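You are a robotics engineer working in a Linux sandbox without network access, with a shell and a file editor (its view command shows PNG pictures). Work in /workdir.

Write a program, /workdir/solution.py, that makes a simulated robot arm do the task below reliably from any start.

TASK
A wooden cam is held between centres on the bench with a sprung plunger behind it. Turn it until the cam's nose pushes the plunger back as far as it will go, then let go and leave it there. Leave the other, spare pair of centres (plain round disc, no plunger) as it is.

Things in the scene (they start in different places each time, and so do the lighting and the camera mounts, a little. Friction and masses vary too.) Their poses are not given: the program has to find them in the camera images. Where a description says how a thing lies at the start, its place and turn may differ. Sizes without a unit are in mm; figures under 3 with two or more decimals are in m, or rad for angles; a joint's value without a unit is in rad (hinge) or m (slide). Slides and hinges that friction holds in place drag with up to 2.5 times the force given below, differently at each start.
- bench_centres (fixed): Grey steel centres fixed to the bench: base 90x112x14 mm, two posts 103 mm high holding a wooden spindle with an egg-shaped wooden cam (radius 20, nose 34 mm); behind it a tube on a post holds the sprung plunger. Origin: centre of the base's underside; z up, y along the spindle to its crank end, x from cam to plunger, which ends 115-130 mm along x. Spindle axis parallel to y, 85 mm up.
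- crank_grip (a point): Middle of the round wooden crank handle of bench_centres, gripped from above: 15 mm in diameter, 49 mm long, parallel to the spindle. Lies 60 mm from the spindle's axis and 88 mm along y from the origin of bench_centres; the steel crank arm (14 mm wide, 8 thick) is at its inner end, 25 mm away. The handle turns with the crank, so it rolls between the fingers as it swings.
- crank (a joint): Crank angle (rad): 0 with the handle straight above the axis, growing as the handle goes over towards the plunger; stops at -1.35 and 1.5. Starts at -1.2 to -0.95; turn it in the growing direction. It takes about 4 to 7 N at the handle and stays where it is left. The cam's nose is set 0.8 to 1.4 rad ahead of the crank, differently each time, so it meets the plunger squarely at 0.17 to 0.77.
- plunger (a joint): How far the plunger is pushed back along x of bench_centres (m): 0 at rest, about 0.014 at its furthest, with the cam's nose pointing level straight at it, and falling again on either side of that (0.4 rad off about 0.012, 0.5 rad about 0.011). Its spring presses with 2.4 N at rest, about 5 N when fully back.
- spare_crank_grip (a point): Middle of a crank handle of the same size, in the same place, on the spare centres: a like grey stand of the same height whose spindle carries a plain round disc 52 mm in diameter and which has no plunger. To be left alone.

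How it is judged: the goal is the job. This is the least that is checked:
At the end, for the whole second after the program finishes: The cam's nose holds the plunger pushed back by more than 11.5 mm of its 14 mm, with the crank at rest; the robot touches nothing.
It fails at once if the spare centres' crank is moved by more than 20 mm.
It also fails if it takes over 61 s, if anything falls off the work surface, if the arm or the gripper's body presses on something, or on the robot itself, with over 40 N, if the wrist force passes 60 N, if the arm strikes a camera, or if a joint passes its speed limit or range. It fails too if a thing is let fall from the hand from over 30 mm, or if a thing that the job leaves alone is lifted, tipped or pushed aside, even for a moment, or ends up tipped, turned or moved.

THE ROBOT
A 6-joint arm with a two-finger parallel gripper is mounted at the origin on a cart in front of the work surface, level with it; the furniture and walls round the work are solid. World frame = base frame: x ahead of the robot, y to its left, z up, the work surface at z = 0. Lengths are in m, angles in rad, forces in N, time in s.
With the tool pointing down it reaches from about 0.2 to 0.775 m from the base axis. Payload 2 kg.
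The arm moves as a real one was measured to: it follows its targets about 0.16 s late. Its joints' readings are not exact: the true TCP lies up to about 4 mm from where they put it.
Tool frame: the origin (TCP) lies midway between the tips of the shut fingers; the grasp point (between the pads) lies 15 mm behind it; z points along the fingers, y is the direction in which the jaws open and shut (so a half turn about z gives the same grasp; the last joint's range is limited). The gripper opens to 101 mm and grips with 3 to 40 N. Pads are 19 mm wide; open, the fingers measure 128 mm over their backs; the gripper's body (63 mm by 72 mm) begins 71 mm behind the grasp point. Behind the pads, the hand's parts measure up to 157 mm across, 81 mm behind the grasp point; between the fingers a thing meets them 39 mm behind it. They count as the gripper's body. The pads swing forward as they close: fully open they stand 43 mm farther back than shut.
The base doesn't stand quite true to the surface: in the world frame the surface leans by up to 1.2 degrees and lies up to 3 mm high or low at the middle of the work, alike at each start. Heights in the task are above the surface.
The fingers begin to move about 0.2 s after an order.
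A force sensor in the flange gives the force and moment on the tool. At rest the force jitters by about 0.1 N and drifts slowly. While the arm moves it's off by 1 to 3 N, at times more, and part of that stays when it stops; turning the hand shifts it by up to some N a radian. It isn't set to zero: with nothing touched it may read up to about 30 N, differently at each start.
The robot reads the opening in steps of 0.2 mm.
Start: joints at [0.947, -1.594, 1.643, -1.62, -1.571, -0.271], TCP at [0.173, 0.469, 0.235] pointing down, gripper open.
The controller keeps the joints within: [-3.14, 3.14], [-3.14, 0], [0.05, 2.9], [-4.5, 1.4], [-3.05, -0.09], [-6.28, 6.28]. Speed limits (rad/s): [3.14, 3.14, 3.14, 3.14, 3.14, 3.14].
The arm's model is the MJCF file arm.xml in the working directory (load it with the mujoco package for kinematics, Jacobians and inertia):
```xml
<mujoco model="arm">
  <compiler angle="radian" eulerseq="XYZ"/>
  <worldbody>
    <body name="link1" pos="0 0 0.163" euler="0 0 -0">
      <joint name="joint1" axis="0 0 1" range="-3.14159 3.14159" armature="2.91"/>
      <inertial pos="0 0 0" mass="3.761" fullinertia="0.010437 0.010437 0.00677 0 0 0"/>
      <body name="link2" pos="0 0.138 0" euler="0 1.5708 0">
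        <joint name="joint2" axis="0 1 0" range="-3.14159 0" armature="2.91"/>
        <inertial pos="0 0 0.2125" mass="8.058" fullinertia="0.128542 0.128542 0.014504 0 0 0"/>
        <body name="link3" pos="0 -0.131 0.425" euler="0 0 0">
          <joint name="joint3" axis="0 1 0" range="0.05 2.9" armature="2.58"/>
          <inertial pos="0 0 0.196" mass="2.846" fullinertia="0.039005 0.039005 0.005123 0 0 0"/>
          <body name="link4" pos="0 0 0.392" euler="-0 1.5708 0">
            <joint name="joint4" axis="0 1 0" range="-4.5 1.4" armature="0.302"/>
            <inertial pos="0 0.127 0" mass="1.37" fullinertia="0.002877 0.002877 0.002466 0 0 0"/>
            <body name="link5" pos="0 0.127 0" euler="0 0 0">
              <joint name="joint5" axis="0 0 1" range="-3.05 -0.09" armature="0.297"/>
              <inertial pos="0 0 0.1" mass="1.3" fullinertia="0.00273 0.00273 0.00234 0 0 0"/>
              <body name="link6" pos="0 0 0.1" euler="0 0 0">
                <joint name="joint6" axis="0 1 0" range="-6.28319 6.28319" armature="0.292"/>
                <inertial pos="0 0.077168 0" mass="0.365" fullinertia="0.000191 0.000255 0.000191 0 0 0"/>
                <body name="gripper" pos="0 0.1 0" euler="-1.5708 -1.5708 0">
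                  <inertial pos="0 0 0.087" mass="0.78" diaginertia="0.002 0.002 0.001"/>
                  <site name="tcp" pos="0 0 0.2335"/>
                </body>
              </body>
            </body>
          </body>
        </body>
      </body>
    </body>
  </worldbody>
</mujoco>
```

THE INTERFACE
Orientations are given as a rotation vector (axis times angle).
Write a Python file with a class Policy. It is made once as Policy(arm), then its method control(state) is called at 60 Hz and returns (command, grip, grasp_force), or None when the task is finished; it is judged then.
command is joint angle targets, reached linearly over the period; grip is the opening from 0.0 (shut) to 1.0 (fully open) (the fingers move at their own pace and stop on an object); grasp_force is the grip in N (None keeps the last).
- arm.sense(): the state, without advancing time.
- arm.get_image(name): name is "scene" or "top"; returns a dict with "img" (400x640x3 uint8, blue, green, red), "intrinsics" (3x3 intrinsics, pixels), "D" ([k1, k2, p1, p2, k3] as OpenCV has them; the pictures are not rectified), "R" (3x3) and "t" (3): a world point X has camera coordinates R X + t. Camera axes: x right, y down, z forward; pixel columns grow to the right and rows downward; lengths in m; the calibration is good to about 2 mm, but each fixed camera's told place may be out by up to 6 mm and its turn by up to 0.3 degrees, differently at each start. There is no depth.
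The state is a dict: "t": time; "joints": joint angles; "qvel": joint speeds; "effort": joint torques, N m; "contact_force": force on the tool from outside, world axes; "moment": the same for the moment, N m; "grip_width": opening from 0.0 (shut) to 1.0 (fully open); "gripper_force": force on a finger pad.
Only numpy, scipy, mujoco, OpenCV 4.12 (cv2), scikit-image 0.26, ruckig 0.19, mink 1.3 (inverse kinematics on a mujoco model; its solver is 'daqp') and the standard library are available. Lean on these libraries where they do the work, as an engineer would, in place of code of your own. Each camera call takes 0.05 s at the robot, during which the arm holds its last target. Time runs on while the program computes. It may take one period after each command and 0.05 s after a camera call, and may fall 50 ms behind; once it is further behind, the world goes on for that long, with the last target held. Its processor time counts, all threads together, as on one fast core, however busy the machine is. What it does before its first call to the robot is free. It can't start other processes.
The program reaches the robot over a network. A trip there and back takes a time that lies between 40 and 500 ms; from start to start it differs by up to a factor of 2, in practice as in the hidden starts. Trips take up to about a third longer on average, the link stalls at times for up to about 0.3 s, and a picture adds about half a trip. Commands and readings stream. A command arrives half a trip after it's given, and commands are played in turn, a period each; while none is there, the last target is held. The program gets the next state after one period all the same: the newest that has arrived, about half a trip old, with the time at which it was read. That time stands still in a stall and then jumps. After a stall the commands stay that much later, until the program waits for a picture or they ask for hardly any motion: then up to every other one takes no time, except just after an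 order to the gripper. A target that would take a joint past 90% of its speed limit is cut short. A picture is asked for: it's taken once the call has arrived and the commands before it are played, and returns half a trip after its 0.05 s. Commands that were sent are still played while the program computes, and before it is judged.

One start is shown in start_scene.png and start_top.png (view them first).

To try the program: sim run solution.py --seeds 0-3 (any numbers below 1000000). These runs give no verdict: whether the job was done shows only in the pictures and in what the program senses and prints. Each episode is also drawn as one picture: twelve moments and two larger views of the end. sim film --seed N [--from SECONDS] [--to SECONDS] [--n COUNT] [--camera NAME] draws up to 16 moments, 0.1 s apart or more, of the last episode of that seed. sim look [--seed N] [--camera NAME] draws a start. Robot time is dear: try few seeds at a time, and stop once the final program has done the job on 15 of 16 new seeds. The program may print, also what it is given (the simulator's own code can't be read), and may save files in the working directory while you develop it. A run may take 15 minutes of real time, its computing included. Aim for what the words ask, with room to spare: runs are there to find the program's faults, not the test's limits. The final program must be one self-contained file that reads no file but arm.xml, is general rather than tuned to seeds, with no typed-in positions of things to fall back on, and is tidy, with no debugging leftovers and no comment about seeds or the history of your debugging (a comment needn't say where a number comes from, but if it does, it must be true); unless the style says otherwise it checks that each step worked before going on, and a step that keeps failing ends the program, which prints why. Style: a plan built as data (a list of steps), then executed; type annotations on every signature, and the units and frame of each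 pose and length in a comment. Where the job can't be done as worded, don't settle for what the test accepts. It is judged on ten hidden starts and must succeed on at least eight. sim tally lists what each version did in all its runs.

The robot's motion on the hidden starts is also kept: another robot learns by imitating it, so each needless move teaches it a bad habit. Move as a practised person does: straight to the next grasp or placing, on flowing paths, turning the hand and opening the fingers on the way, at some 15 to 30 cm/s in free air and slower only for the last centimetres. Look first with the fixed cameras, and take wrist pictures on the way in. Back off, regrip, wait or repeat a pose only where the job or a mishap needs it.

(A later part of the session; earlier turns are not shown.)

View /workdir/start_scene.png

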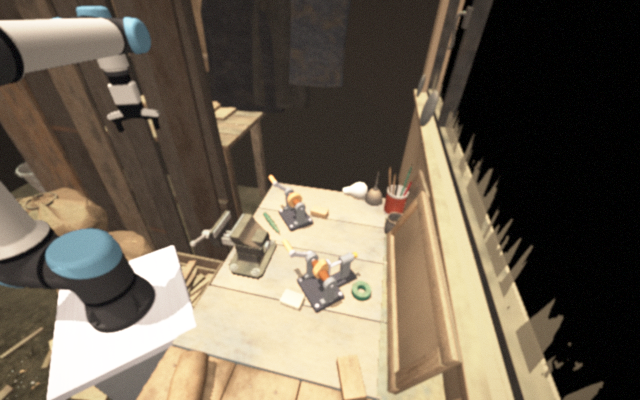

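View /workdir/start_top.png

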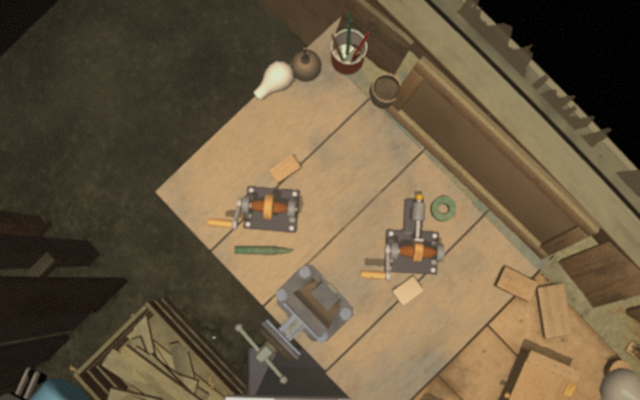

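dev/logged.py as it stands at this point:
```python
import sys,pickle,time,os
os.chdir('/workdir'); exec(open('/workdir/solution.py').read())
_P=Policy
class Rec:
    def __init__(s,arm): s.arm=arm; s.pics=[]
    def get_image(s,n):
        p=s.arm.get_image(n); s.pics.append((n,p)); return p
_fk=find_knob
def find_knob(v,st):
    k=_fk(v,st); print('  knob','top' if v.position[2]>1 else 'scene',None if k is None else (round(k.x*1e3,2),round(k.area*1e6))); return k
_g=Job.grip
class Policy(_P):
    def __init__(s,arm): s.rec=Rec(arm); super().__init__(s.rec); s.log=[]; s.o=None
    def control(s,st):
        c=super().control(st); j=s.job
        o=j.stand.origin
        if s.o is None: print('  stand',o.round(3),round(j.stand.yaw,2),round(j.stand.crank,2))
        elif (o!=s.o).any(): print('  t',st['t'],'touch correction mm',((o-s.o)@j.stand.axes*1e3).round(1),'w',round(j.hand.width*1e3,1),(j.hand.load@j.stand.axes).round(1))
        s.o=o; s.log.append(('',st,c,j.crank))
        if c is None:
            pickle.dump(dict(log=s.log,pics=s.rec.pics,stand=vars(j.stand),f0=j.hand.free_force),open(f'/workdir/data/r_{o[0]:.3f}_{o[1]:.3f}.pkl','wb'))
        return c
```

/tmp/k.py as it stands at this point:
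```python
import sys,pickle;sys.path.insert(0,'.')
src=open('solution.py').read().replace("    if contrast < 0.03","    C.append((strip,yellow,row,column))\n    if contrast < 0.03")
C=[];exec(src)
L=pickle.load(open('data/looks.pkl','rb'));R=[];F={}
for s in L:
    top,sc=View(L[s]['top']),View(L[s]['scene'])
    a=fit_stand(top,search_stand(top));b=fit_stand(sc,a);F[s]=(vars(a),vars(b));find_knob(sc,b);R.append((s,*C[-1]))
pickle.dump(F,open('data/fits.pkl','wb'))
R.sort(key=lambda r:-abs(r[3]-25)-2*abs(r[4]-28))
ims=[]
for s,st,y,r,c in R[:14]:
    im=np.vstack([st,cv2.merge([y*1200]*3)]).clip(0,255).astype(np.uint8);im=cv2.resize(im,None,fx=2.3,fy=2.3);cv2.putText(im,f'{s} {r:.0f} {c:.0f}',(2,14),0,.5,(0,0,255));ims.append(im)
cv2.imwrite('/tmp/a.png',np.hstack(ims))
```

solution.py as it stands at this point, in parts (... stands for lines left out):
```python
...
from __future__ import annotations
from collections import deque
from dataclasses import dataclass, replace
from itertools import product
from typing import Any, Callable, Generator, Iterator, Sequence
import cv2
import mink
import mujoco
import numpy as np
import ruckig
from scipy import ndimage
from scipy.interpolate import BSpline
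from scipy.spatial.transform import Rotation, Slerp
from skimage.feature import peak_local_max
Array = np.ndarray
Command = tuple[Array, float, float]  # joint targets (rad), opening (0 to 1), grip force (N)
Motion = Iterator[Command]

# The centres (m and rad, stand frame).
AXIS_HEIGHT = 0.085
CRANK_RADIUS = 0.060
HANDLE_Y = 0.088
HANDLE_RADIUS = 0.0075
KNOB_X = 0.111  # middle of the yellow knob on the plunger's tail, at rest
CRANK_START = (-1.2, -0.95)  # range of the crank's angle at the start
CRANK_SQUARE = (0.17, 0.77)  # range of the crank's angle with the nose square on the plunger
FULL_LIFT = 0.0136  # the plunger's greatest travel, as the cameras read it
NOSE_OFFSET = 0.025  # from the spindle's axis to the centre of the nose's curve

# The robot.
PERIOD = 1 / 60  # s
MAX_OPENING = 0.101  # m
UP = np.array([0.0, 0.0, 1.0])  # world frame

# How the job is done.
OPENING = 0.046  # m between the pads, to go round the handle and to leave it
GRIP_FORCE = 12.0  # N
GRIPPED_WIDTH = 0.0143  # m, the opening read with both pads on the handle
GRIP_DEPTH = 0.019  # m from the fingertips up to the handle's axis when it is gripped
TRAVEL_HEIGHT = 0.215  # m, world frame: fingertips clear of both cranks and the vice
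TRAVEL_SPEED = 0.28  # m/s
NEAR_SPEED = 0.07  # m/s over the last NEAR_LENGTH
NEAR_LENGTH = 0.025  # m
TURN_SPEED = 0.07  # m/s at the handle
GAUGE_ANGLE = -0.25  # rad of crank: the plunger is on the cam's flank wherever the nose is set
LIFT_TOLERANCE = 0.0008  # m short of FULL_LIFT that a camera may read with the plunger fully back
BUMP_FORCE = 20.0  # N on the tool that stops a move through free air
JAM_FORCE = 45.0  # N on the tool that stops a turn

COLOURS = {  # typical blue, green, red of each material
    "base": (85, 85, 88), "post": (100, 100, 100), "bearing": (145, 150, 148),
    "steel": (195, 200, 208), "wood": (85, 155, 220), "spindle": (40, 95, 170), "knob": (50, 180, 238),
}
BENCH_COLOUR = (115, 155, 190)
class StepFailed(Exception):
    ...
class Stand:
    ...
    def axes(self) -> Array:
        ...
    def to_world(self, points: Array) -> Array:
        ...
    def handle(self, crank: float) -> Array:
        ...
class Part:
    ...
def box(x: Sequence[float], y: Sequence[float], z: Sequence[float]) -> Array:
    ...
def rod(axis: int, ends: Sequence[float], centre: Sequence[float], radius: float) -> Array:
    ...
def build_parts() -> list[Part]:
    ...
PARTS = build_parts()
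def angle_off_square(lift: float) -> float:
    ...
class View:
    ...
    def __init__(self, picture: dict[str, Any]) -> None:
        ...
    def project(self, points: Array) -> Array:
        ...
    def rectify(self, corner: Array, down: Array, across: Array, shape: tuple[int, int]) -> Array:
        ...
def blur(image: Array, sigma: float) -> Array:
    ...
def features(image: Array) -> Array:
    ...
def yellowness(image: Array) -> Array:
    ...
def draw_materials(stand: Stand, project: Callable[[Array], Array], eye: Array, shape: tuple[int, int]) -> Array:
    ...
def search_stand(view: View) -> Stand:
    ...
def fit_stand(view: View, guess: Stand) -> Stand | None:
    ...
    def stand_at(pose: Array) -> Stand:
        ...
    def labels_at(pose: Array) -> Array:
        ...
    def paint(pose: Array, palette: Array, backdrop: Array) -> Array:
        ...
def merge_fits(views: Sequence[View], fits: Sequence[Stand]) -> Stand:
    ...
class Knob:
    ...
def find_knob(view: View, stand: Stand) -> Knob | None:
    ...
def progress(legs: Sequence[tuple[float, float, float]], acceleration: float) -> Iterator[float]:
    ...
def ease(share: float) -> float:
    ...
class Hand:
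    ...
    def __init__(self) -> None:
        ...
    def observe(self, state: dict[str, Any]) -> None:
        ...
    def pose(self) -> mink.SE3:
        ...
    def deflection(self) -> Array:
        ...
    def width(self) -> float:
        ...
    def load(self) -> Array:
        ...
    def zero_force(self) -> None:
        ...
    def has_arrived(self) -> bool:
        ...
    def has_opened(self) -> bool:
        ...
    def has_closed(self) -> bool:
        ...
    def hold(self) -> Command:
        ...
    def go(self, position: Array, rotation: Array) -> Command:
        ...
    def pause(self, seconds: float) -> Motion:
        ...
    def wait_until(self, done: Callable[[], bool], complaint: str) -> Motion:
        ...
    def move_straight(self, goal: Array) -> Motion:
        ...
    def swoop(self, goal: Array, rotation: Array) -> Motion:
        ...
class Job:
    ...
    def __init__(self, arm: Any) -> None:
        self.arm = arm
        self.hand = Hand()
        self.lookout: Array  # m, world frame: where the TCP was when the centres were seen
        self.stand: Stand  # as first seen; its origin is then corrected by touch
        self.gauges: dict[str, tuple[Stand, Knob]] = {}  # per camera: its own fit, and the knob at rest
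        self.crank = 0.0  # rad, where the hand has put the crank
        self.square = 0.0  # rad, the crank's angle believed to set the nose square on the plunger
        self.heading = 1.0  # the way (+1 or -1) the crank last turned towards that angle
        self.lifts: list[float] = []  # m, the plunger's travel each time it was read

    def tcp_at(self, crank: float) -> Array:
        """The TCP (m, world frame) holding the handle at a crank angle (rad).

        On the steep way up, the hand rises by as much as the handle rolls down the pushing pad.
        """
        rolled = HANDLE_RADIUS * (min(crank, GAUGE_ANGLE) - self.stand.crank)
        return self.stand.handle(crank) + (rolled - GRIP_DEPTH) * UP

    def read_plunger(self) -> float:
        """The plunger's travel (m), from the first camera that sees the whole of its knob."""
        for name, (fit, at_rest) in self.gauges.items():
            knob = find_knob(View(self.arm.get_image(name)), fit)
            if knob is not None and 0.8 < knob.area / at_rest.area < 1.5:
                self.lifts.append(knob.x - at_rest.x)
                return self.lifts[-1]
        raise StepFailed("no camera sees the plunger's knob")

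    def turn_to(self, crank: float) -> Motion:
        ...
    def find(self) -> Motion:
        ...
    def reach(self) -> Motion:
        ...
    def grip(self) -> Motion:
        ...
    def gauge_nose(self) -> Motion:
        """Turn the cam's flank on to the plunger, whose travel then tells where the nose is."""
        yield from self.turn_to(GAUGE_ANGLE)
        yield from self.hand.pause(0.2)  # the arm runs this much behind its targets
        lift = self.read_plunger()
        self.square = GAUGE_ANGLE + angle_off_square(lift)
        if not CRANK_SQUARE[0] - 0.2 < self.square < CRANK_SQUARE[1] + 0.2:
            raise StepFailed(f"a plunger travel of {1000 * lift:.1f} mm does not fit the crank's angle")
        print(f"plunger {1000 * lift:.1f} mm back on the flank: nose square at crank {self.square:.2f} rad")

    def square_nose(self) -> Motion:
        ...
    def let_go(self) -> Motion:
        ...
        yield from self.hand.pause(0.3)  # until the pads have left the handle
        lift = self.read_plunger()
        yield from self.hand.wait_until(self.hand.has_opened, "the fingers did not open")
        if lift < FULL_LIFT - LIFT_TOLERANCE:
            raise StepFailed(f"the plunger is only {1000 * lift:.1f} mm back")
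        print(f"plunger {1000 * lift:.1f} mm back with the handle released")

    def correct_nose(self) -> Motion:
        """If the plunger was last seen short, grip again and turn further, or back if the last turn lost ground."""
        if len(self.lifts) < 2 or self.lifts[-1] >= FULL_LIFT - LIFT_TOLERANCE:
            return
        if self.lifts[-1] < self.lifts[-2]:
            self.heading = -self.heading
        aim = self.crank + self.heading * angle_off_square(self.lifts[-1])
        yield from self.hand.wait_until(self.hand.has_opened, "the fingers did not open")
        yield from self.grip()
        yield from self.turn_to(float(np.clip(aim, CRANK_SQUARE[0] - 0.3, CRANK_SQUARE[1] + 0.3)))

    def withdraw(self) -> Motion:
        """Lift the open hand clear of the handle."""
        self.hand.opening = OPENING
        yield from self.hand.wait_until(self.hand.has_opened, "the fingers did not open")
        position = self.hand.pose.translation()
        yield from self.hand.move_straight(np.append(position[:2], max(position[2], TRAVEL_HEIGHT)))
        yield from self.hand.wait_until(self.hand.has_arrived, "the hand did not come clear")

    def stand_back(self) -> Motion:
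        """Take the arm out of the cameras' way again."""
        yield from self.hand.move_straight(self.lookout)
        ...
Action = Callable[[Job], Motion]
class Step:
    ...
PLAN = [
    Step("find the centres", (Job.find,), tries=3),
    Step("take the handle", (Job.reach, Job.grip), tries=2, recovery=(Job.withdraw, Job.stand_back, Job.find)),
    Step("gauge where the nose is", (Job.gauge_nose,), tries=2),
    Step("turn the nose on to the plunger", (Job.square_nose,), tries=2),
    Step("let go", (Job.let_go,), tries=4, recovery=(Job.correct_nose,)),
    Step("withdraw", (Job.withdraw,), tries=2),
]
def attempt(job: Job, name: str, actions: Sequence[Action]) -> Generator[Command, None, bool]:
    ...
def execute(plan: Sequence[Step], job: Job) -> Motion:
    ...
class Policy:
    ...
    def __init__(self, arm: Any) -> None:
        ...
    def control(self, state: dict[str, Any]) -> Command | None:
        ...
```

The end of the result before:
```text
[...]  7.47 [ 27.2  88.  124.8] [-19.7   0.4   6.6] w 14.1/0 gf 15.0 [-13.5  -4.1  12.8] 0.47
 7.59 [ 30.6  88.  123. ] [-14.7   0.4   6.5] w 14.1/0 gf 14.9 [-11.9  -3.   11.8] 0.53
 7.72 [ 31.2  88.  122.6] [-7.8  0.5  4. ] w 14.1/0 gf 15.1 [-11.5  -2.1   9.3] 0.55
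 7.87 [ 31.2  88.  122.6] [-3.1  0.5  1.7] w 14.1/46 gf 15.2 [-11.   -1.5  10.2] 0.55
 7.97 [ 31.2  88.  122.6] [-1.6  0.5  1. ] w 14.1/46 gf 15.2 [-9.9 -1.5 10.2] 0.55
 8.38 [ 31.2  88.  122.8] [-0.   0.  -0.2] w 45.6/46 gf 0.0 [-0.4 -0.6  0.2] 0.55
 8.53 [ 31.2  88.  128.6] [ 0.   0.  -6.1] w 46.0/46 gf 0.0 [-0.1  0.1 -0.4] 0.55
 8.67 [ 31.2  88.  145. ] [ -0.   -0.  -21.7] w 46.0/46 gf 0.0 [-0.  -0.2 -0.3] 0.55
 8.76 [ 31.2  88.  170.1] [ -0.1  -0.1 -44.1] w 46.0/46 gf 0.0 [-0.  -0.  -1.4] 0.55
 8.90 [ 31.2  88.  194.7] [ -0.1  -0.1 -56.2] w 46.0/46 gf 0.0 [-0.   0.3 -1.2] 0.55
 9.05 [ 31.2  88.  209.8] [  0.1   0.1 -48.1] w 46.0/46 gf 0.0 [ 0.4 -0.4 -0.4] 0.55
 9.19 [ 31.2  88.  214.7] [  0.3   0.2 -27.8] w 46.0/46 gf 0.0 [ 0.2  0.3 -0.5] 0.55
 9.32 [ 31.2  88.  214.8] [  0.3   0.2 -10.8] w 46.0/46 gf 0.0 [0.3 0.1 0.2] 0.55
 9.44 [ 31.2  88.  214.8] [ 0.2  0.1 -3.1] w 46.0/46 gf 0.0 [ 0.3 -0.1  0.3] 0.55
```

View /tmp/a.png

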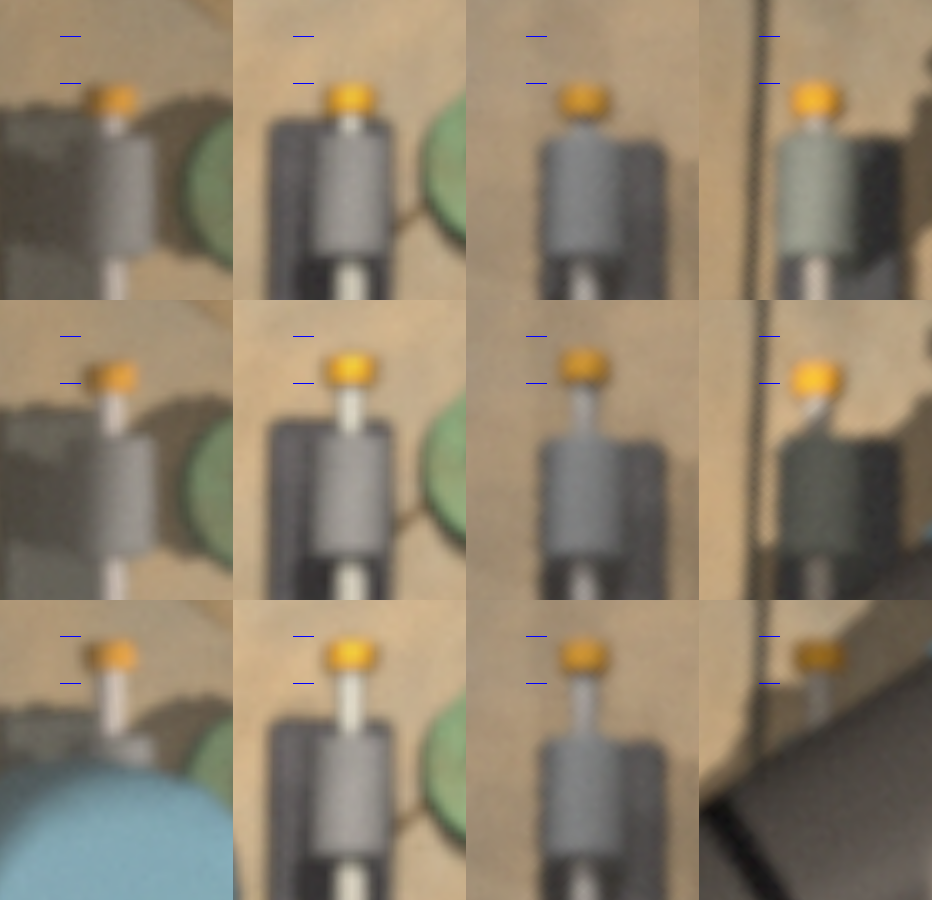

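```bash
cd /workdir; python - <<'E'
s=open('solution.py').read()
def rep(a,b):
    global s
    assert s.count(a)==1,a
    s=s.replace(a,b)
rep("LIFT_TOLERANCE = 0.0008  # m short of FULL_LIFT that a camera may read with the plunger fully back","LIFT_TOLERANCE = 0.0011  # m short of FULL_LIFT that is put down to noise and shadows")
rep("GRIP_DEPTH = 0.019  # m from the fingertips up to the handle's axis when it is gripped\n","""GRIP_DEPTH = 0.021  # m from the fingertips up to the handle's axis when it is gripped
ROLL_RATE = 0.010  # m per rad of crank that the hand rises on the handle: a little over its radius
ROLL_END = -0.1  # rad of crank, where the handle has all but stopped climbing
""")
rep("HANDLE_RADIUS = 0.0075\n","")
rep('''        On the steep way up, the hand rises by as much as the handle rolls down the pushing pad.
        """
        rolled = HANDLE_RADIUS * (min(crank, GAUGE_ANGLE) - self.stand.crank)''','''        While the handle climbs, the hand rises faster and lets it roll down the pushing pad;
        otherwise that pad's friction would hold it down and wedge the crank.
        """
        rolled = ROLL_RATE * (min(crank, ROLL_END) - self.stand.crank)''')
open('solution.py','w').write(s)
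E
cat > dev/faults.py <<'E'
exec(open('/workdir/dev/logged.py').read())
_m=merge_fits;N=[0]
def merge_fits(v,f):
    s=_m(v,f);N[0]+=1
    return replace(s,origin=s.origin+.045*s.axes[:,1]) if N[0]==1 else s
def wrong(job):
    job.square+=0.42
    yield from job.square_nose()
PLAN[3]=replace(PLAN[3],actions=(wrong,))
E
sim run dev/logged.py --seeds 97,39,57 ; sim run dev/faults.py --seeds 0
```

```text
seed 97: ran (9.37 s, 0.22 s of it while the program computed)
  peaks (forces smoothed over 0.04 s; joint_speed as a share of its limit): {'wrist_N': 23.35, 'joint_speed': 0.54}
  printed:
      knob top (109.89, 111)
      knob scene None
      stand [0.518 0.143 0.001] 0.73 -1.0
      t 3.975 touch correction mm [-2.6 -0.   0. ] w 17.2 [-17.    4.2  15.7]
      knob top (120.34, 112)
    plunger 10.5 mm back on the flank: nose square at crank 0.26 rad
      knob top (123.32, 112)
    plunger 13.4 mm back with the handle released
seed 39: ran (10.41 s, 0.22 s of it while the program computed)
  peaks (forces smoothed over 0.04 s; joint_speed as a share of its limit): {'wrist_N': 22.28, 'joint_speed': 0.28}
  printed:
      knob top (109.89, 105)
      knob scene (110.69, 131)
      stand [ 0.414 -0.247  0.002] -0.47 -0.99
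      t 4.85 touch correction mm [-4.8  0.   0. ] w 21.5 [-16.7   1.   14.5]
      knob top (119.28, 101)
    plunger 9.4 mm back on the flank: nose square at crank 0.34 rad
      knob top (123.43, 103)
    plunger 13.5 mm back with the handle released
seed 57: ran (10.32 s, 0.29 s of it while the program computed)
  peaks (forces smoothed over 0.04 s; joint_speed as a share of its limit): {'wrist_N': 21.18, 'joint_speed': 0.29}
  printed:
      knob top (110.47, 118)
      knob scene (114.14, 248)
      stand [ 0.593  0.154 -0.   ] 0.11 -1.02
      t 4.3667 touch correction mm [-1.4 -0.   0. ] w 14.5 [-17.1  -1.   13.5]
      knob top (114.72, 131)
    plunger 4.3 mm back on the flank: nose square at crank 0.64 rad
      knob top (124.36, 147)
    plunger 13.9 mm back with the handle released
seed 39 drawn, picture: /workdir/pics/film_11_39.png
seed 57 drawn, picture: /workdir/pics/film_11_57.png
seed 97 drawn, picture: /workdir/pics/film_11_97.png
3 run
seed 0: ran (24.16 s, 0.42 s of it while the program computed)
  peaks (forces smoothed over 0.04 s; joint_speed as a share of its limit): {'wrist_N': 22.36, 'joint_speed': 0.18}
  printed:
      knob top (110.69, 109)
      knob scene (114.35, 244)
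      stand [0.641 0.169 0.002] -0.26 -1.09
    take the handle: the fingers closed on nothing
      knob top (110.7, 110)
      knob scene (114.35, 242)
      t 8.9167 touch correction mm [  0.1 -45.    0. ] w 46.0 [-0.3  0.2 -0.5]
      t 13.425 touch correction mm [-3. -0.  0.] w 17.2 [-17.7  -3.3  13.5]
      knob top (121.53, 111)
    plunger 10.8 mm back on the flank: nose square at crank 0.23 rad
      knob top (121.62, 112)
    let go: the plunger is only 10.9 mm back
      t 17.55 touch correction mm [-0.5 -0.   0. ] w 14.1 [ 1.4 -2.8 -4.2]
      knob top (115.71, 111)
    let go: the plunger is only 5.0 mm back
      t 19.725 touch correction mm [-0.5  0.   0. ] w 14.1 [ 1.8 -0.7 -5.4]
      knob top (123.95, 109)
    plunger 13.3 mm back with the handle released
seed 0 drawn, picture: /workdir/pics/film_12_0.png
1 run
```

```bash
cd /workdir; python - <<'E'
s=open('solution.py').read()
def rep(a,b):
    global s
    assert s.count(a)==1,a
    s=s.replace(a,b)
rep('''        self.heading = 1.0  # the way (+1 or -1) the crank last turned towards that angle
        self.lifts: list[float] = []  # m, the plunger's travel each time it was read
''','''        self.readings: list[tuple[float, float]] = []  # the crank (rad) and the plunger's travel (m) at each look
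''')
rep('''            if knob is not None and 0.8 < knob.area / at_rest.area < 1.5:
                self.lifts.append(knob.x - at_rest.x)
                return self.lifts[-1]
''','''            if knob is not None and 0.7 < knob.area / at_rest.area < 2.0:
                lift = knob.x - at_rest.x
                self.readings.append((self.crank, lift))
                return lift
''')
a=s.index("    def correct_nose");b=s.index("    def withdraw")
s=s[:a]+'''    def correct_nose(self) -> Motion:
        """If the plunger was seen short here, grip again and turn the way that the look before supports."""
        crank, lift = self.readings[-1]
        if crank != self.crank or lift >= FULL_LIFT - LIFT_TOLERANCE:
            return
        crank_before, lift_before = self.readings[-2]

        def doubt(square: float) -> float:
            mismatch = abs(square - crank_before) - angle_off_square(lift_before)
            return abs(mismatch) + abs(square - np.clip(square, *CRANK_SQUARE))

        off = angle_off_square(lift)
        self.square = float(np.clip(min(crank - off, crank + off, key=doubt), *SQUARE_LIMITS))
        yield from self.grip()
        yield from self.square_nose()

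'''+s[b:]
rep("if not CRANK_SQUARE[0] - 0.2 < self.square < CRANK_SQUARE[1] + 0.2:","if not SQUARE_LIMITS[0] < self.square < SQUARE_LIMITS[1]:")
rep("LIFT_TOLERANCE = ","SQUARE_LIMITS = (CRANK_SQUARE[0] - 0.25, CRANK_SQUARE[1] + 0.25)  # rad, allowing for errors of measurement\nLIFT_TOLERANCE = ")
open('solution.py','w').write(s)
E
sed -n '1,75p;300,640p' solution.py; awk 'length>120' solution.py; sim run dev/faults.py --seeds 1
```

```text
"""Turn the cam between the bench centres until its nose holds the plunger fully back.

The centres are found by fitting a drawn model to both fixed cameras. The hand grips the crank
handle from above and swings it along its arc. Where the nose points is not known beforehand, so
the hand pauses once on the way: the plunger's travel there tells how much is left to turn.

Lengths are in m and angles in rad unless a comment says otherwise. Frames:
  world frame: the robot's base; x ahead, y left, z up.
  stand frame: middle of the underside of the centres' base; x from cam to plunger,
               y along the spindle to the crank, z up.
"""
from __future__ import annotations

from collections import deque
from dataclasses import dataclass, replace
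from itertools import product
from typing import Any, Callable, Generator, Iterator, Sequence

import cv2
import mink
import mujoco
import numpy as np
import ruckig
from scipy import ndimage
from scipy.interpolate import BSpline
from scipy.spatial.transform import Rotation, Slerp
from skimage.feature import peak_local_max

Array = np.ndarray
Command = tuple[Array, float, float]  # joint targets (rad), opening (0 to 1), grip force (N)
Motion = Iterator[Command]

# The centres (m and rad, stand frame).
AXIS_HEIGHT = 0.085
CRANK_RADIUS = 0.060
HANDLE_Y = 0.088
KNOB_X = 0.111  # middle of the yellow knob on the plunger's tail, at rest
CRANK_START = (-1.2, -0.95)  # range of the crank's angle at the start
CRANK_SQUARE = (0.17, 0.77)  # range of the crank's angle with the nose square on the plunger
FULL_LIFT = 0.0136  # the plunger's greatest travel, as the cameras read it
NOSE_OFFSET = 0.025  # from the spindle's axis to the centre of the nose's curve

# The robot.
PERIOD = 1 / 60  # s
MAX_OPENING = 0.101  # m
UP = np.array([0.0, 0.0, 1.0])  # world frame

# How the job is done.
OPENING = 0.046  # m between the pads, to go round the handle and to leave it
GRIP_FORCE = 12.0  # N
GRIPPED_WIDTH = 0.0143  # m, the opening read with both pads on the handle
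GRIP_DEPTH = 0.021  # m from the fingertips up to the handle's axis when it is gripped
ROLL_RATE = 0.010  # m per rad of crank that the hand rises on the handle: a little over its radius
ROLL_END = -0.1  # rad of crank, where the handle has all but stopped climbing
TRAVEL_HEIGHT = 0.215  # m, world frame: fingertips clear of both cranks and the vice
TRAVEL_SPEED = 0.28  # m/s
NEAR_SPEED = 0.07  # m/s over the last NEAR_LENGTH
NEAR_LENGTH = 0.025  # m
TURN_SPEED = 0.07  # m/s at the handle
GAUGE_ANGLE = -0.25  # rad of crank: the plunger is on the cam's flank wherever the nose is set
SQUARE_LIMITS = (CRANK_SQUARE[0] - 0.25, CRANK_SQUARE[1] + 0.25)  # rad, allowing for errors of measurement
LIFT_TOLERANCE = 0.0011  # m short of FULL_LIFT that is put down to noise and shadows
BUMP_FORCE = 20.0  # N on the tool that stops a move through free air
JAM_FORCE = 45.0  # N on the tool that stops a turn

COLOURS = {  # typical blue, green, red of each material
    "base": (85, 85, 88), "post": (100, 100, 100), "bearing": (145, 150, 148),
    "steel": (195, 200, 208), "wood": (85, 155, 220), "spindle": (40, 95, 170), "knob": (50, 180, 238),
}
BENCH_COLOUR = (115, 155, 190)


class StepFailed(Exception):
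    """A step's check did not pass; the message says why."""

    """One pose from each camera's own: the point nearest their sight lines and the work surface."""
    hub = AXIS_HEIGHT * UP
    surface_error = 0.003  # m
    rows, values = [UP[None] / surface_error], [np.zeros(1)]
    for view, fit in zip(views, fits):
        sight = fit.origin + hub - view.position
        distance = np.linalg.norm(sight)
        sight_error = np.hypot(0.0025, 0.002 * distance)  # m, from the camera's place and turn
        across = (np.eye(3) - np.outer(sight, sight) / distance ** 2) / sight_error
        rows.append(across)
        values.append(across @ fit.origin)
    origin = np.linalg.lstsq(np.vstack(rows), np.concatenate(values), rcond=None)[0]
    return Stand(origin, float(np.mean([fit.yaw for fit in fits])), float(np.mean([fit.crank for fit in fits])))


@dataclass(frozen=True)
class Knob:
    """The plunger's knob as one camera sees it."""

    x: float  # m, stand frame
    area: float  # m^2, square to the line of sight


def find_knob(view: View, stand: Stand) -> Knob | None:
    """The yellow spot on the plunger's tail, or None if there is no clear one."""
    cell, rows, columns = 0.0005, 76, 57  # m per pixel, and pixels, of a strip along the plunger's tail
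    first = KNOB_X - 0.012  # m, stand frame
    start = stand.to_world(np.array([first, 0, AXIS_HEIGHT]))
    along = stand.axes[:, 0]
    sight = (start - view.position) / np.linalg.norm(start - view.position)
    if abs(sight @ along) > 0.62:  # seen this nearly end on, the tube hides part of the knob
        return None
    across = np.cross(along, sight)
    across /= np.linalg.norm(across)
    strip = view.rectify(start - columns // 2 * cell * across, cell * along, cell * across, (rows, columns))
    yellow = blur(yellowness(strip), 2)
    ground = np.percentile(yellow, 60)
    contrast = yellow.max() - ground
    weight = np.maximum(yellow - ground - 0.4 * contrast, 0)
    row, column = ndimage.center_of_mass(weight)
    area = np.count_nonzero(weight) * cell ** 2  # m^2
    if contrast < 0.03 or not 50e-6 < area < 400e-6 or abs(column - columns // 2) * cell > 0.004:
        return None
    return Knob(float(first + row * cell), float(area))


# ---------------------------------------------------------------- moving

def progress(legs: Sequence[tuple[float, float, float]], acceleration: float) -> Iterator[float]:
    """Smooth distance (m) along a path, each period; a leg is its end (m), top speed and end speed (m/s)."""
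    planner, request, output = ruckig.Ruckig(1, PERIOD), ruckig.InputParameter(1), ruckig.OutputParameter(1)
    request.current_position = [0.0]
    request.max_acceleration, request.max_jerk = [acceleration], [8 * acceleration]
    for end, top_speed, end_speed in legs:
        request.target_position, request.max_velocity, request.target_velocity = [end], [top_speed], [end_speed]
        result = ruckig.Result.Working
        while result == ruckig.Result.Working:
            result = planner.update(request, output)
            output.pass_to_input(request)
            yield output.new_position[0]


def ease(share: float) -> float:
    """A smooth step from 0 to 1 as `share` goes from 0 to 1."""
    share = min(max(share, 0.0), 1.0)
    return share ** 2 * (3 - 2 * share)


class Hand:
    """Turns tool poses into commands, and keeps the robot's latest readings."""

    def __init__(self) -> None:
        model = mujoco.MjModel.from_xml_path("arm.xml")
        self.target = mink.Configuration(model)
        self.measured = mink.Configuration(model)
        self.task = mink.FrameTask("tcp", "site", position_cost=1.0, orientation_cost=0.3)
        self.limits = [mink.ConfigurationLimit(model)]
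        self.opening = MAX_OPENING  # m, as ordered
        self.states: deque[dict[str, Any]] = deque(maxlen=6)
        self.free_force = np.zeros(3)  # N, world frame: the reading with nothing touched

    def observe(self, state: dict[str, Any]) -> None:
        """Take in a reading; the first one also sets the joint targets."""
        if not self.states:
            self.target.update(np.array(state["joints"]))
        if not self.states or state["t"] > self.states[-1]["t"]:
            self.states.append(state)

    @property
    def pose(self) -> mink.SE3:
        """The TCP's ordered pose (m, world frame)."""
        return self.target.get_transform_frame_to_world("tcp", "site")

    @property
    def deflection(self) -> Array:
        """From the TCP's ordered place to its measured one (m, world frame)."""
        self.measured.update(np.array(self.states[-1]["joints"]))
        return self.measured.get_transform_frame_to_world("tcp", "site").translation() - self.pose.translation()

    @property
    def width(self) -> float:
        """The measured opening (m)."""
        return self.states[-1]["grip_width"] * MAX_OPENING

    @property
    def load(self) -> Array:
        """The force on the tool from what it touches (N, world frame), over the latest readings."""
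        return np.mean([state["contact_force"] for state in self.states], axis=0) - self.free_force

    def zero_force(self) -> None:
        """Take the present force reading to mean that nothing is touched."""
        self.free_force = self.free_force + self.load

    def has_arrived(self) -> bool:
        """Whether the TCP is at its ordered place."""
        return bool(np.linalg.norm(self.deflection) < 0.002)

    def has_opened(self) -> bool:
        """Whether the fingers are well clear of the handle."""
        return self.width > GRIPPED_WIDTH + 0.01

    def has_closed(self) -> bool:
        """Whether the fingers have left OPENING and come to rest."""
        widths = MAX_OPENING * np.array([state["grip_width"] for state in self.states])
        return bool(widths.max() < OPENING - 0.003 and np.ptp(widths) < 0.0005)

    def hold(self) -> Command:
        """The command that keeps the present targets."""
        return self.target.q, self.opening / MAX_OPENING, GRIP_FORCE

    def go(self, position: Array, rotation: Array) -> Command:
        """The command that puts the TCP at a nearby position (m) and rotation, world frame."""
        self.task.set_target(mink.SE3.from_rotation_and_translation(mink.SO3.from_matrix(rotation), position))
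        for _ in range(2):
            velocity = mink.solve_ik(self.target, [self.task], PERIOD, "daqp", damping=1e-6, limits=self.limits)
            self.target.integrate_inplace(velocity, PERIOD)
        if np.linalg.norm(self.pose.translation() - position) > 0.002:
            raise StepFailed("the pose is out of reach")
        return self.hold()

    def pause(self, seconds: float) -> Motion:
        """Keep still."""
        for _ in range(round(seconds / PERIOD)):
            yield self.hold()

    def wait_until(self, done: Callable[[], bool], complaint: str) -> Motion:
        """Keep still until the readings meet a condition, for 3 s at most."""
        for command in self.pause(3.0):
            if done():
                return
            yield command
        raise StepFailed(complaint)

    def move_straight(self, goal: Array) -> Motion:
        """Move the TCP in a line to `goal` (m, world frame) without turning the hand."""
        start, rotation = self.pose.translation(), self.pose.rotation().as_matrix()
        length = float(np.linalg.norm(goal - start))
        if length > 0.001:
            for distance in progress([(length, TRAVEL_SPEED, 0.0)], 0.6):
                yield self.go(start + (goal - start) * distance / length, rotation)

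    def swoop(self, goal: Array, rotation: Array) -> Motion:
        """Fly towards `goal` (m, world frame), turning the hand to `rotation`, and curve down on to it."""
        start = self.pose.translation()
        above = np.append(goal[:2], TRAVEL_HEIGHT)
        bend = above + (start - above) * min(0.5, 0.24 / np.linalg.norm(start - above))
        guides = np.array([start, bend, above, goal + 0.01 * UP, goal])
        points = BSpline([0, 0, 0, 1, 2, 3, 3, 3], guides, 2)(np.linspace(0, 3, 600))
        lengths = np.append(0, np.cumsum(np.linalg.norm(np.diff(points, axis=0), axis=1)))
        turn = Slerp([0, 1], Rotation.from_matrix([self.pose.rotation().as_matrix(), rotation]))
        legs = [(lengths[-1] - NEAR_LENGTH, TRAVEL_SPEED, NEAR_SPEED), (lengths[-1], NEAR_SPEED, 0.0)]
        self.zero_force()
        for distance in progress(legs, 0.4):
            if np.linalg.norm(self.load) > BUMP_FORCE:
                raise StepFailed("the hand bumped into something")
            position = np.array([np.interp(distance, lengths, axis) for axis in points.T])
            yield self.go(position, turn(ease(distance / (lengths[-1] - 0.06))).as_matrix())


# ---------------------------------------------------------------- the job

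class Job:
    """The actions of the job and what they learn. One whose check fails raises StepFailed."""

    def __init__(self, arm: Any) -> None:
        self.arm = arm
        self.hand = Hand()
        self.lookout: Array  # m, world frame: where the TCP was when the centres were seen
        self.stand: Stand  # as first seen; its origin is then corrected by touch
        self.gauges: dict[str, tuple[Stand, Knob]] = {}  # per camera: its own fit, and the knob at rest
        self.crank = 0.0  # rad, where the hand has put the crank
        self.square = 0.0  # rad, the crank's angle believed to set the nose square on the plunger
        self.readings: list[tuple[float, float]] = []  # the crank (rad) and the plunger's travel (m) at each look

    def tcp_at(self, crank: float) -> Array:
        """The TCP (m, world frame) holding the handle at a crank angle (rad).

        While the handle climbs, the hand rises faster and lets it roll down the pushing pad;
        otherwise that pad's friction would hold it down and wedge the crank.
        """
        rolled = ROLL_RATE * (min(crank, ROLL_END) - self.stand.crank)
        return self.stand.handle(crank) + (rolled - GRIP_DEPTH) * UP

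    def read_plunger(self) -> float:
        """The plunger's travel (m), from the first camera that sees the whole of its knob."""
        for name, (fit, at_rest) in self.gauges.items():
            knob = find_knob(View(self.arm.get_image(name)), fit)
            if knob is not None and 0.7 < knob.area / at_rest.area < 2.0:
                lift = knob.x - at_rest.x
                self.readings.append((self.crank, lift))
                return lift
        raise StepFailed("no camera sees the plunger's knob")

    def turn_to(self, crank: float) -> Motion:
        """Carry the handle along its arc to a crank angle (rad), easing on to the arc at the start."""
        start, sweep = self.crank, crank - self.crank
        rotation = self.hand.pose.rotation().as_matrix()
        off_arc = self.hand.pose.translation() - self.tcp_at(start)
        for count, distance in enumerate(progress([(abs(sweep) * CRANK_RADIUS, TURN_SPEED, 0.0)], 0.2)):
            if self.hand.width < GRIPPED_WIDTH - 0.004:
                raise StepFailed("the handle slipped out of the fingers")
            if np.linalg.norm(self.hand.load) > JAM_FORCE:
                raise StepFailed("the crank resists too hard")
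            self.crank = start + np.sign(sweep) * distance / CRANK_RADIUS
            yield self.hand.go(self.tcp_at(self.crank) + (1 - ease(count * PERIOD / 0.3)) * off_arc, rotation)

    def find(self) -> Motion:
        """Locate the centres and note where each camera sees the plunger's knob at rest."""
        self.lookout = self.hand.pose.translation()
        views = {name: View(self.arm.get_image(name)) for name in ("top", "scene")}
        from_top = fit_stand(views["top"], search_stand(views["top"]))
        if from_top is None:
            raise StepFailed("the model of the centres does not fit the picture")
        from_side = fit_stand(views["scene"], from_top)
        fits = {"top": from_top} if from_side is None else {"top": from_top, "scene": from_side}
        knobs = {name: find_knob(views[name], fit) for name, fit in fits.items()}
        self.gauges = {name: (fits[name], knob) for name, knob in knobs.items() if knob is not None}
        if not self.gauges:
            raise StepFailed("no camera sees the plunger's knob")
        self.stand = merge_fits([views[name] for name in fits], list(fits.values()))
        self.crank = self.stand.crank
        yield self.hand.hold()

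    def reach(self) -> Motion:
        """Bring the part-open fingers down either side of the handle, by the smaller turn of the wrist."""
        across = self.stand.axes[:, 0]
        jaws = across * np.copysign(1, across @ self.hand.pose.rotation().as_matrix()[:, 1])
        self.hand.opening = OPENING
        yield from self.hand.swoop(self.tcp_at(self.crank), np.c_[np.cross(jaws, -UP), jaws, -UP])

    def grip(self) -> Motion:
        """Close the fingers on the handle, and feel where it really is."""
        self.hand.zero_force()
        self.hand.opening = 0.0
        yield from self.hand.wait_until(self.hand.has_closed, "the fingers did not close")
        if self.hand.width < GRIPPED_WIDTH - 0.004:
            raise StepFailed("the fingers closed on nothing")
        if np.linalg.norm(self.hand.deflection) > 0.005:
            raise StepFailed("the hand did not get down to the handle")
        # Off centre, one pad meets the handle first and stops both; the force tells which pad it was.
        across = self.stand.axes[:, 0]
        gap = max(self.hand.width - GRIPPED_WIDTH, 0.0) / 2
        error = self.hand.deflection @ across + np.copysign(gap, self.hand.load @ across)
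        self.stand = replace(self.stand, origin=self.stand.origin + error * across)

    def gauge_nose(self) -> Motion:
        """Turn the cam's flank on to the plunger, whose travel then tells where the nose is."""
        yield from self.turn_to(GAUGE_ANGLE)
        yield from self.hand.pause(0.2)  # the arm runs this much behind its targets
        lift = self.read_plunger()
        self.square = GAUGE_ANGLE + angle_off_square(lift)
        if not SQUARE_LIMITS[0] < self.square < SQUARE_LIMITS[1]:
            raise StepFailed(f"a plunger travel of {1000 * lift:.1f} mm does not fit the crank's angle")
        print(f"plunger {1000 * lift:.1f} mm back on the flank: nose square at crank {self.square:.2f} rad")

    def square_nose(self) -> Motion:
        """Turn the nose square on to the plunger."""
        yield from self.turn_to(self.square)

    def let_go(self) -> Motion:
        """Open the fingers, and see that the cam alone holds the plunger fully back."""
        self.hand.opening = OPENING
        yield from self.hand.pause(0.3)  # until the pads have left the handle
        lift = self.read_plunger()
        yield from self.hand.wait_until(self.hand.has_opened, "the fingers did not open")
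        if lift < FULL_LIFT - LIFT_TOLERANCE:
            raise StepFailed(f"the plunger is only {1000 * lift:.1f} mm back")
        print(f"plunger {1000 * lift:.1f} mm back with the handle released")

    def correct_nose(self) -> Motion:
        """If the plunger was seen short here, grip again and turn the way that the look before supports."""
        crank, lift = self.readings[-1]
        if crank != self.crank or lift >= FULL_LIFT - LIFT_TOLERANCE:
            return
        crank_before, lift_before = self.readings[-2]

        def doubt(square: float) -> float:
            mismatch = abs(square - crank_before) - angle_off_square(lift_before)
            return abs(mismatch) + abs(square - np.clip(square, *CRANK_SQUARE))

        off = angle_off_square(lift)
        self.square = float(np.clip(min(crank - off, crank + off, key=doubt), *SQUARE_LIMITS))
        yield from self.grip()
        yield from self.square_nose()

    def withdraw(self) -> Motion:
        """Lift the open hand clear of the handle."""
        self.hand.opening = OPENING
        yield from self.hand.wait_until(self.hand.has_opened, "the fingers did not open")
        position = self.hand.pose.translation()
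        yield from self.hand.move_straight(np.append(position[:2], max(position[2], TRAVEL_HEIGHT)))
        yield from self.hand.wait_until(self.hand.has_arrived, "the hand did not come clear")

    def stand_back(self) -> Motion:
        """Take the arm out of the cameras' way again."""
        yield from self.hand.move_straight(self.lookout)
        yield from self.hand.wait_until(self.hand.has_arrived, "the arm did not get out of the way")


Action = Callable[[Job], Motion]


@dataclass(frozen=True)
class Step:
    """One entry of the plan."""

    name: str
    actions: tuple[Action, ...]
    tries: int
    recovery: tuple[Action, ...] = ()  # done before each further try


PLAN = [
    Step("find the centres", (Job.find,), tries=3),
    Step("take the handle", (Job.reach, Job.grip), tries=2, recovery=(Job.withdraw, Job.stand_back, Job.find)),
    Step("gauge where the nose is", (Job.gauge_nose,), tries=2),
    Step("turn the nose on to the plunger", (Job.square_nose,), tries=2),
    Step("let go", (Job.let_go,), tries=4, recovery=(Job.correct_nose,)),
    Step("withdraw", (Job.withdraw,), tries=2),
]

seed 1: ran (22.82 s, 0.28 s of it while the program computed)
  peaks (forces smoothed over 0.04 s; joint_speed as a share of its limit): {'wrist_N': 25.18, 'joint_speed': 0.38}
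  printed:
      knob top (109.55, 99)
      knob scene (111.97, 134)
      stand [ 0.49  -0.184 -0.   ] 0.23 -1.02
    take the handle: the fingers closed on nothing
      knob top (109.54, 102)
      knob scene (112.07, 131)
      t 9.7167 touch correction mm [ -0. -45.   0.] w 46.0 [0.1 0.  0. ]
      t 14.7167 touch correction mm [-0.4  0.   0. ] w 14.3 [-6.3  2.7  6.3]
      knob top (116.79, 100)
    plunger 7.3 mm back on the flank: nose square at crank 0.48 rad
      knob top (121.0, 99)
    let go: the plunger is only 11.5 mm back
      t 18.925 touch correction mm [-0.6  0.   0. ] w 14.1 [ 1.2 -0.3 -3.4]
      knob top (123.05, 103)
    plunger 13.5 mm back with the handle released
seed 1 drawn, picture: /workdir/pics/film_13_1.png
1 run
```

```bash
cd /workdir; sed -i 's/# the arm runs this much behind its targets/# for the arm to catch up with its targets/; s/from the first camera that sees the whole of its knob/from the first camera that sees its knob clearly/' solution.py; sim run solution.py --seeds 5000-5007
```

```text
seed 5000: ran (11.02 s, 0.18 s of it while the program computed)
  peaks (forces smoothed over 0.04 s; joint_speed as a share of its limit): {'wrist_N': 26.2, 'joint_speed': 0.25}
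  printed:
    plunger 5.7 mm back on the flank: nose square at crank 0.57 rad
    plunger 13.5 mm back with the handle released
seed 5001: ran (10.82 s, 0.2 s of it while the program computed)
  peaks (forces smoothed over 0.04 s; joint_speed as a share of its limit): {'wrist_N': 28.88, 'joint_speed': 0.32}
  printed:
    plunger 10.1 mm back on the flank: nose square at crank 0.29 rad
    plunger 13.3 mm back with the handle released
seed 5002: ran (10.31 s, 0.25 s of it while the program computed)
  peaks (forces smoothed over 0.04 s; joint_speed as a share of its limit): {'wrist_N': 22.52, 'joint_speed': 0.22}
  printed:
    plunger 3.6 mm back on the flank: nose square at crank 0.68 rad
    plunger 13.3 mm back with the handle released
seed 5003: ran (10.3 s, 0.2 s of it while the program computed)
  peaks (forces smoothed over 0.04 s; joint_speed as a share of its limit): {'wrist_N': 22.46, 'joint_speed': 0.25}
  printed:
    plunger 6.8 mm back on the flank: nose square at crank 0.50 rad
    plunger 13.6 mm back with the handle released
seed 5004: ran (11.34 s, 0.33 s of it while the program computed)
  peaks (forces smoothed over 0.04 s; joint_speed as a share of its limit): {'wrist_N': 22.95, 'joint_speed': 0.35}
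  printed:
    plunger 3.8 mm back on the flank: nose square at crank 0.67 rad
    plunger 13.6 mm back with the handle released
seed 5005: ran (10.38 s, 0.23 s of it while the program computed)
  peaks (forces smoothed over 0.04 s; joint_speed as a share of its limit): {'wrist_N': 18.26, 'joint_speed': 0.19}
  printed:
    plunger 2.3 mm back on the flank: nose square at crank 0.74 rad
    plunger 13.4 mm back with the handle released
seed 5006: ran (10.88 s, 0.27 s of it while the program computed)
  peaks (forces smoothed over 0.04 s; joint_speed as a share of its limit): {'wrist_N': 16.77, 'joint_speed': 0.19}
  printed:
    plunger 6.4 mm back on the flank: nose square at crank 0.53 rad
    plunger 13.3 mm back with the handle released
seed 5007: ran (10.4 s, 0.19 s of it while the program computed)
  peaks (forces smoothed over 0.04 s; joint_speed as a share of its limit): {'wrist_N': 20.63, 'joint_speed': 0.3}
  printed:
    plunger 10.5 mm back on the flank: nose square at crank 0.25 rad
    plunger 13.1 mm back with the handle released
seed 5000 drawn, picture: /workdir/pics/film_21_5000.png
seed 5001 drawn, picture: /workdir/pics/film_21_5001.png
seed 5002 drawn, picture: /workdir/pics/film_21_5002.png
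seed 5003 drawn, picture: /workdir/pics/film_21_5003.png
seed 5004 drawn, picture: /workdir/pics/film_21_5004.png
seed 5005 drawn, picture: /workdir/pics/film_21_5005.png
seed 5006 drawn, picture: /workdir/pics/film_21_5006.png
seed 5007 drawn, picture: /workdir/pics/film_21_5007.png
8 run
```

```bash
cd /workdir; sim run solution.py --seeds 5008-5015 | grep -v drawn; sim tally; python - <<'E'
import cv2,glob,numpy as np
ims=[]
for s in range(5000,5016):
    f=glob.glob(f'pics/film_*_{s}.png')[0];im=cv2.imread(f)[675:,600:][150:340,240:410]
    im=cv2.resize(im,None,fx=2.2,fy=2.2,interpolation=cv2.INTER_CUBIC);im=cv2.convertScaleAbs(im,alpha=1.4);cv2.putText(im,str(s),(4,18),0,.6,(0,255,255),2);ims.append(im)
cv2.imwrite('/tmp/a.png',np.vstack([np.hstack(ims[i*4:i*4+4]) for i in range(4)]))
E
```

View /tmp/a.png

```text
seed 5008: ran (10.82 s, 0.4 s of it while the program computed)
  peaks (forces smoothed over 0.04 s; joint_speed as a share of its limit): {'wrist_N': 18.23, 'joint_speed': 0.29}
  printed:
    plunger 1.2 mm back on the flank: nose square at crank 0.79 rad
    plunger 13.5 mm back with the handle released
seed 5009: ran (10.58 s, 0.24 s of it while the program computed)
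  peaks (forces smoothed over 0.04 s; joint_speed as a share of its limit): {'wrist_N': 22.83, 'joint_speed': 0.3}
  printed:
    plunger 10.9 mm back on the flank: nose square at crank 0.22 rad
    plunger 13.5 mm back with the handle released
seed 5010: ran (11.06 s, 0.23 s of it while the program computed)
  peaks (forces smoothed over 0.04 s; joint_speed as a share of its limit): {'wrist_N': 22.41, 'joint_speed': 0.27}
  printed:
    plunger 6.7 mm back on the flank: nose square at crank 0.51 rad
    plunger 13.5 mm back with the handle released
seed 5011: ran (10.14 s, 0.2 s of it while the program computed)
  peaks (forces smoothed over 0.04 s; joint_speed as a share of its limit): {'wrist_N': 15.05, 'joint_speed': 0.23}
  printed:
    plunger 7.9 mm back on the flank: nose square at crank 0.44 rad
    plunger 13.6 mm back with the handle released
seed 5012: ran (10.43 s, 0.14 s of it while the program computed)
  peaks (forces smoothed over 0.04 s; joint_speed as a share of its limit): {'wrist_N': 14.19, 'joint_speed': 0.18}
  printed:
    plunger 5.1 mm back on the flank: nose square at crank 0.60 rad
    plunger 13.4 mm back with the handle released
seed 5013: ran (10.08 s, 0.25 s of it while the program computed)
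  peaks (forces smoothed over 0.04 s; joint_speed as a share of its limit): {'wrist_N': 20.51, 'joint_speed': 0.23}
  printed:
    plunger 9.7 mm back on the flank: nose square at crank 0.32 rad
    plunger 13.6 mm back with the handle released
seed 5014: ran (10.19 s, 0.56 s of it while the program computed)
  peaks (forces smoothed over 0.04 s; joint_speed as a share of its limit): {'wrist_N': 18.35, 'joint_speed': 0.35}
  printed:
    plunger 7.6 mm back on the flank: nose square at crank 0.46 rad
    plunger 13.5 mm back with the handle released
seed 5015: ran (11.01 s, 0.24 s of it while the program computed)
  peaks (forces smoothed over 0.04 s; joint_speed as a share of its limit): {'wrist_N': 22.97, 'joint_speed': 0.25}
  printed:
    plunger 6.6 mm back on the flank: nose square at crank 0.52 rad
    plunger 13.4 mm back with the handle released
8 run
version 1, dev/grab.py: 2 runs, on seeds 0-1; peak wrist force 0 N, highest fall 0 mm, largest shift of a thing to be left alone 0 mm
version 2, dev/exp1.py: 2 runs, on seeds 0-1; peak wrist force 30 N, highest fall 0 mm, largest shift of a thing to be left alone 0 mm
version 3, dev/logged.py: 7 runs, on seeds 2,9,20,39,57,97; peak wrist force 34 N, highest fall 0 mm, largest shift of a thing to be left alone 0 mm
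version 4, dev/faults.py: 2 runs, on seeds 0-1; peak wrist force 25 N, highest fall 0 mm, largest shift of a thing to be left alone 0 mm
version 5, solution.py as it stands: 16 runs, on seeds 5000-5015; peak wrist force 29 N, highest fall 0 mm, largest shift of a thing to be left alone 0 mm
```

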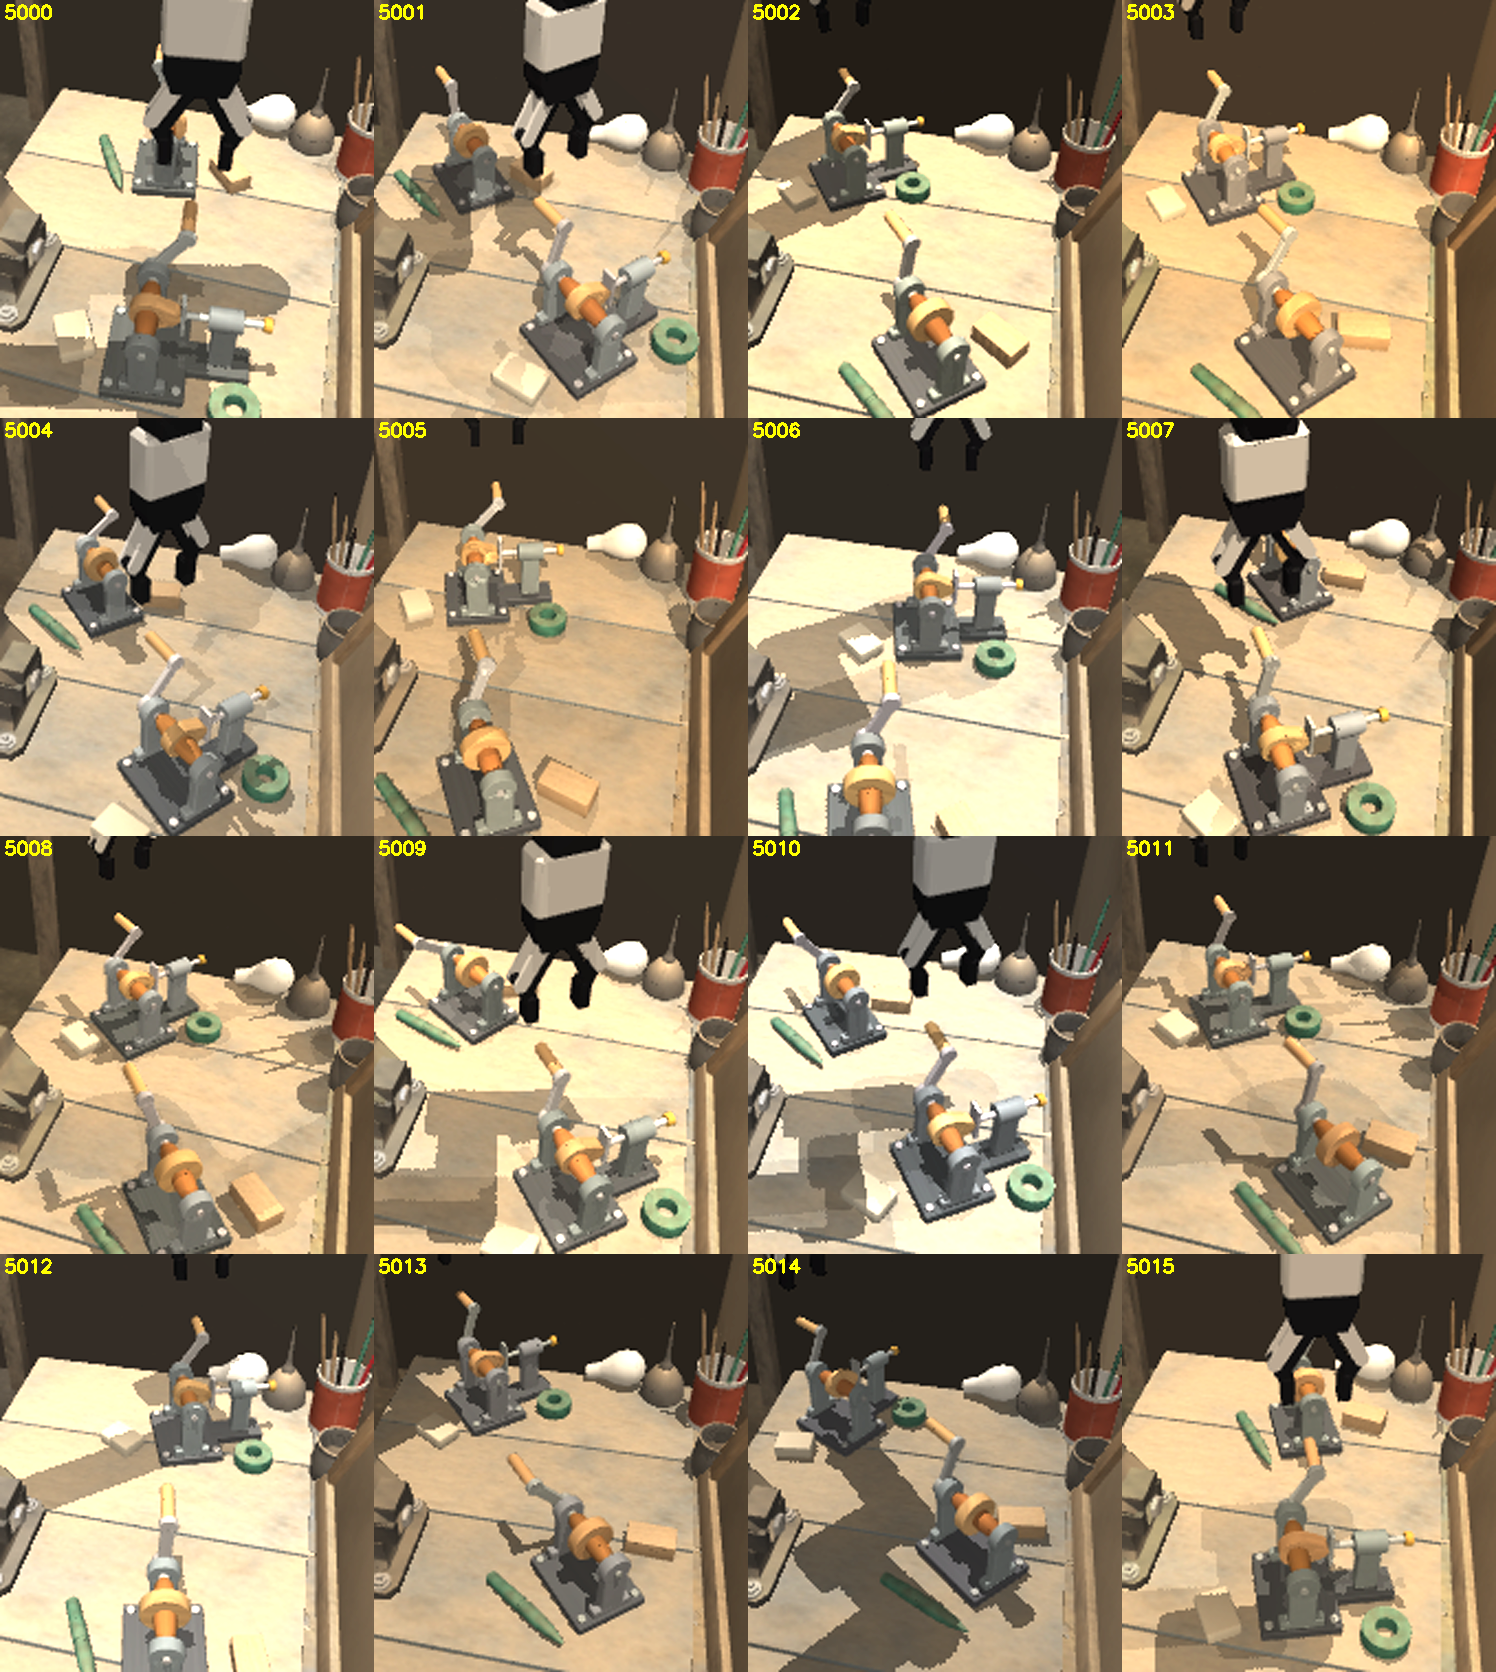

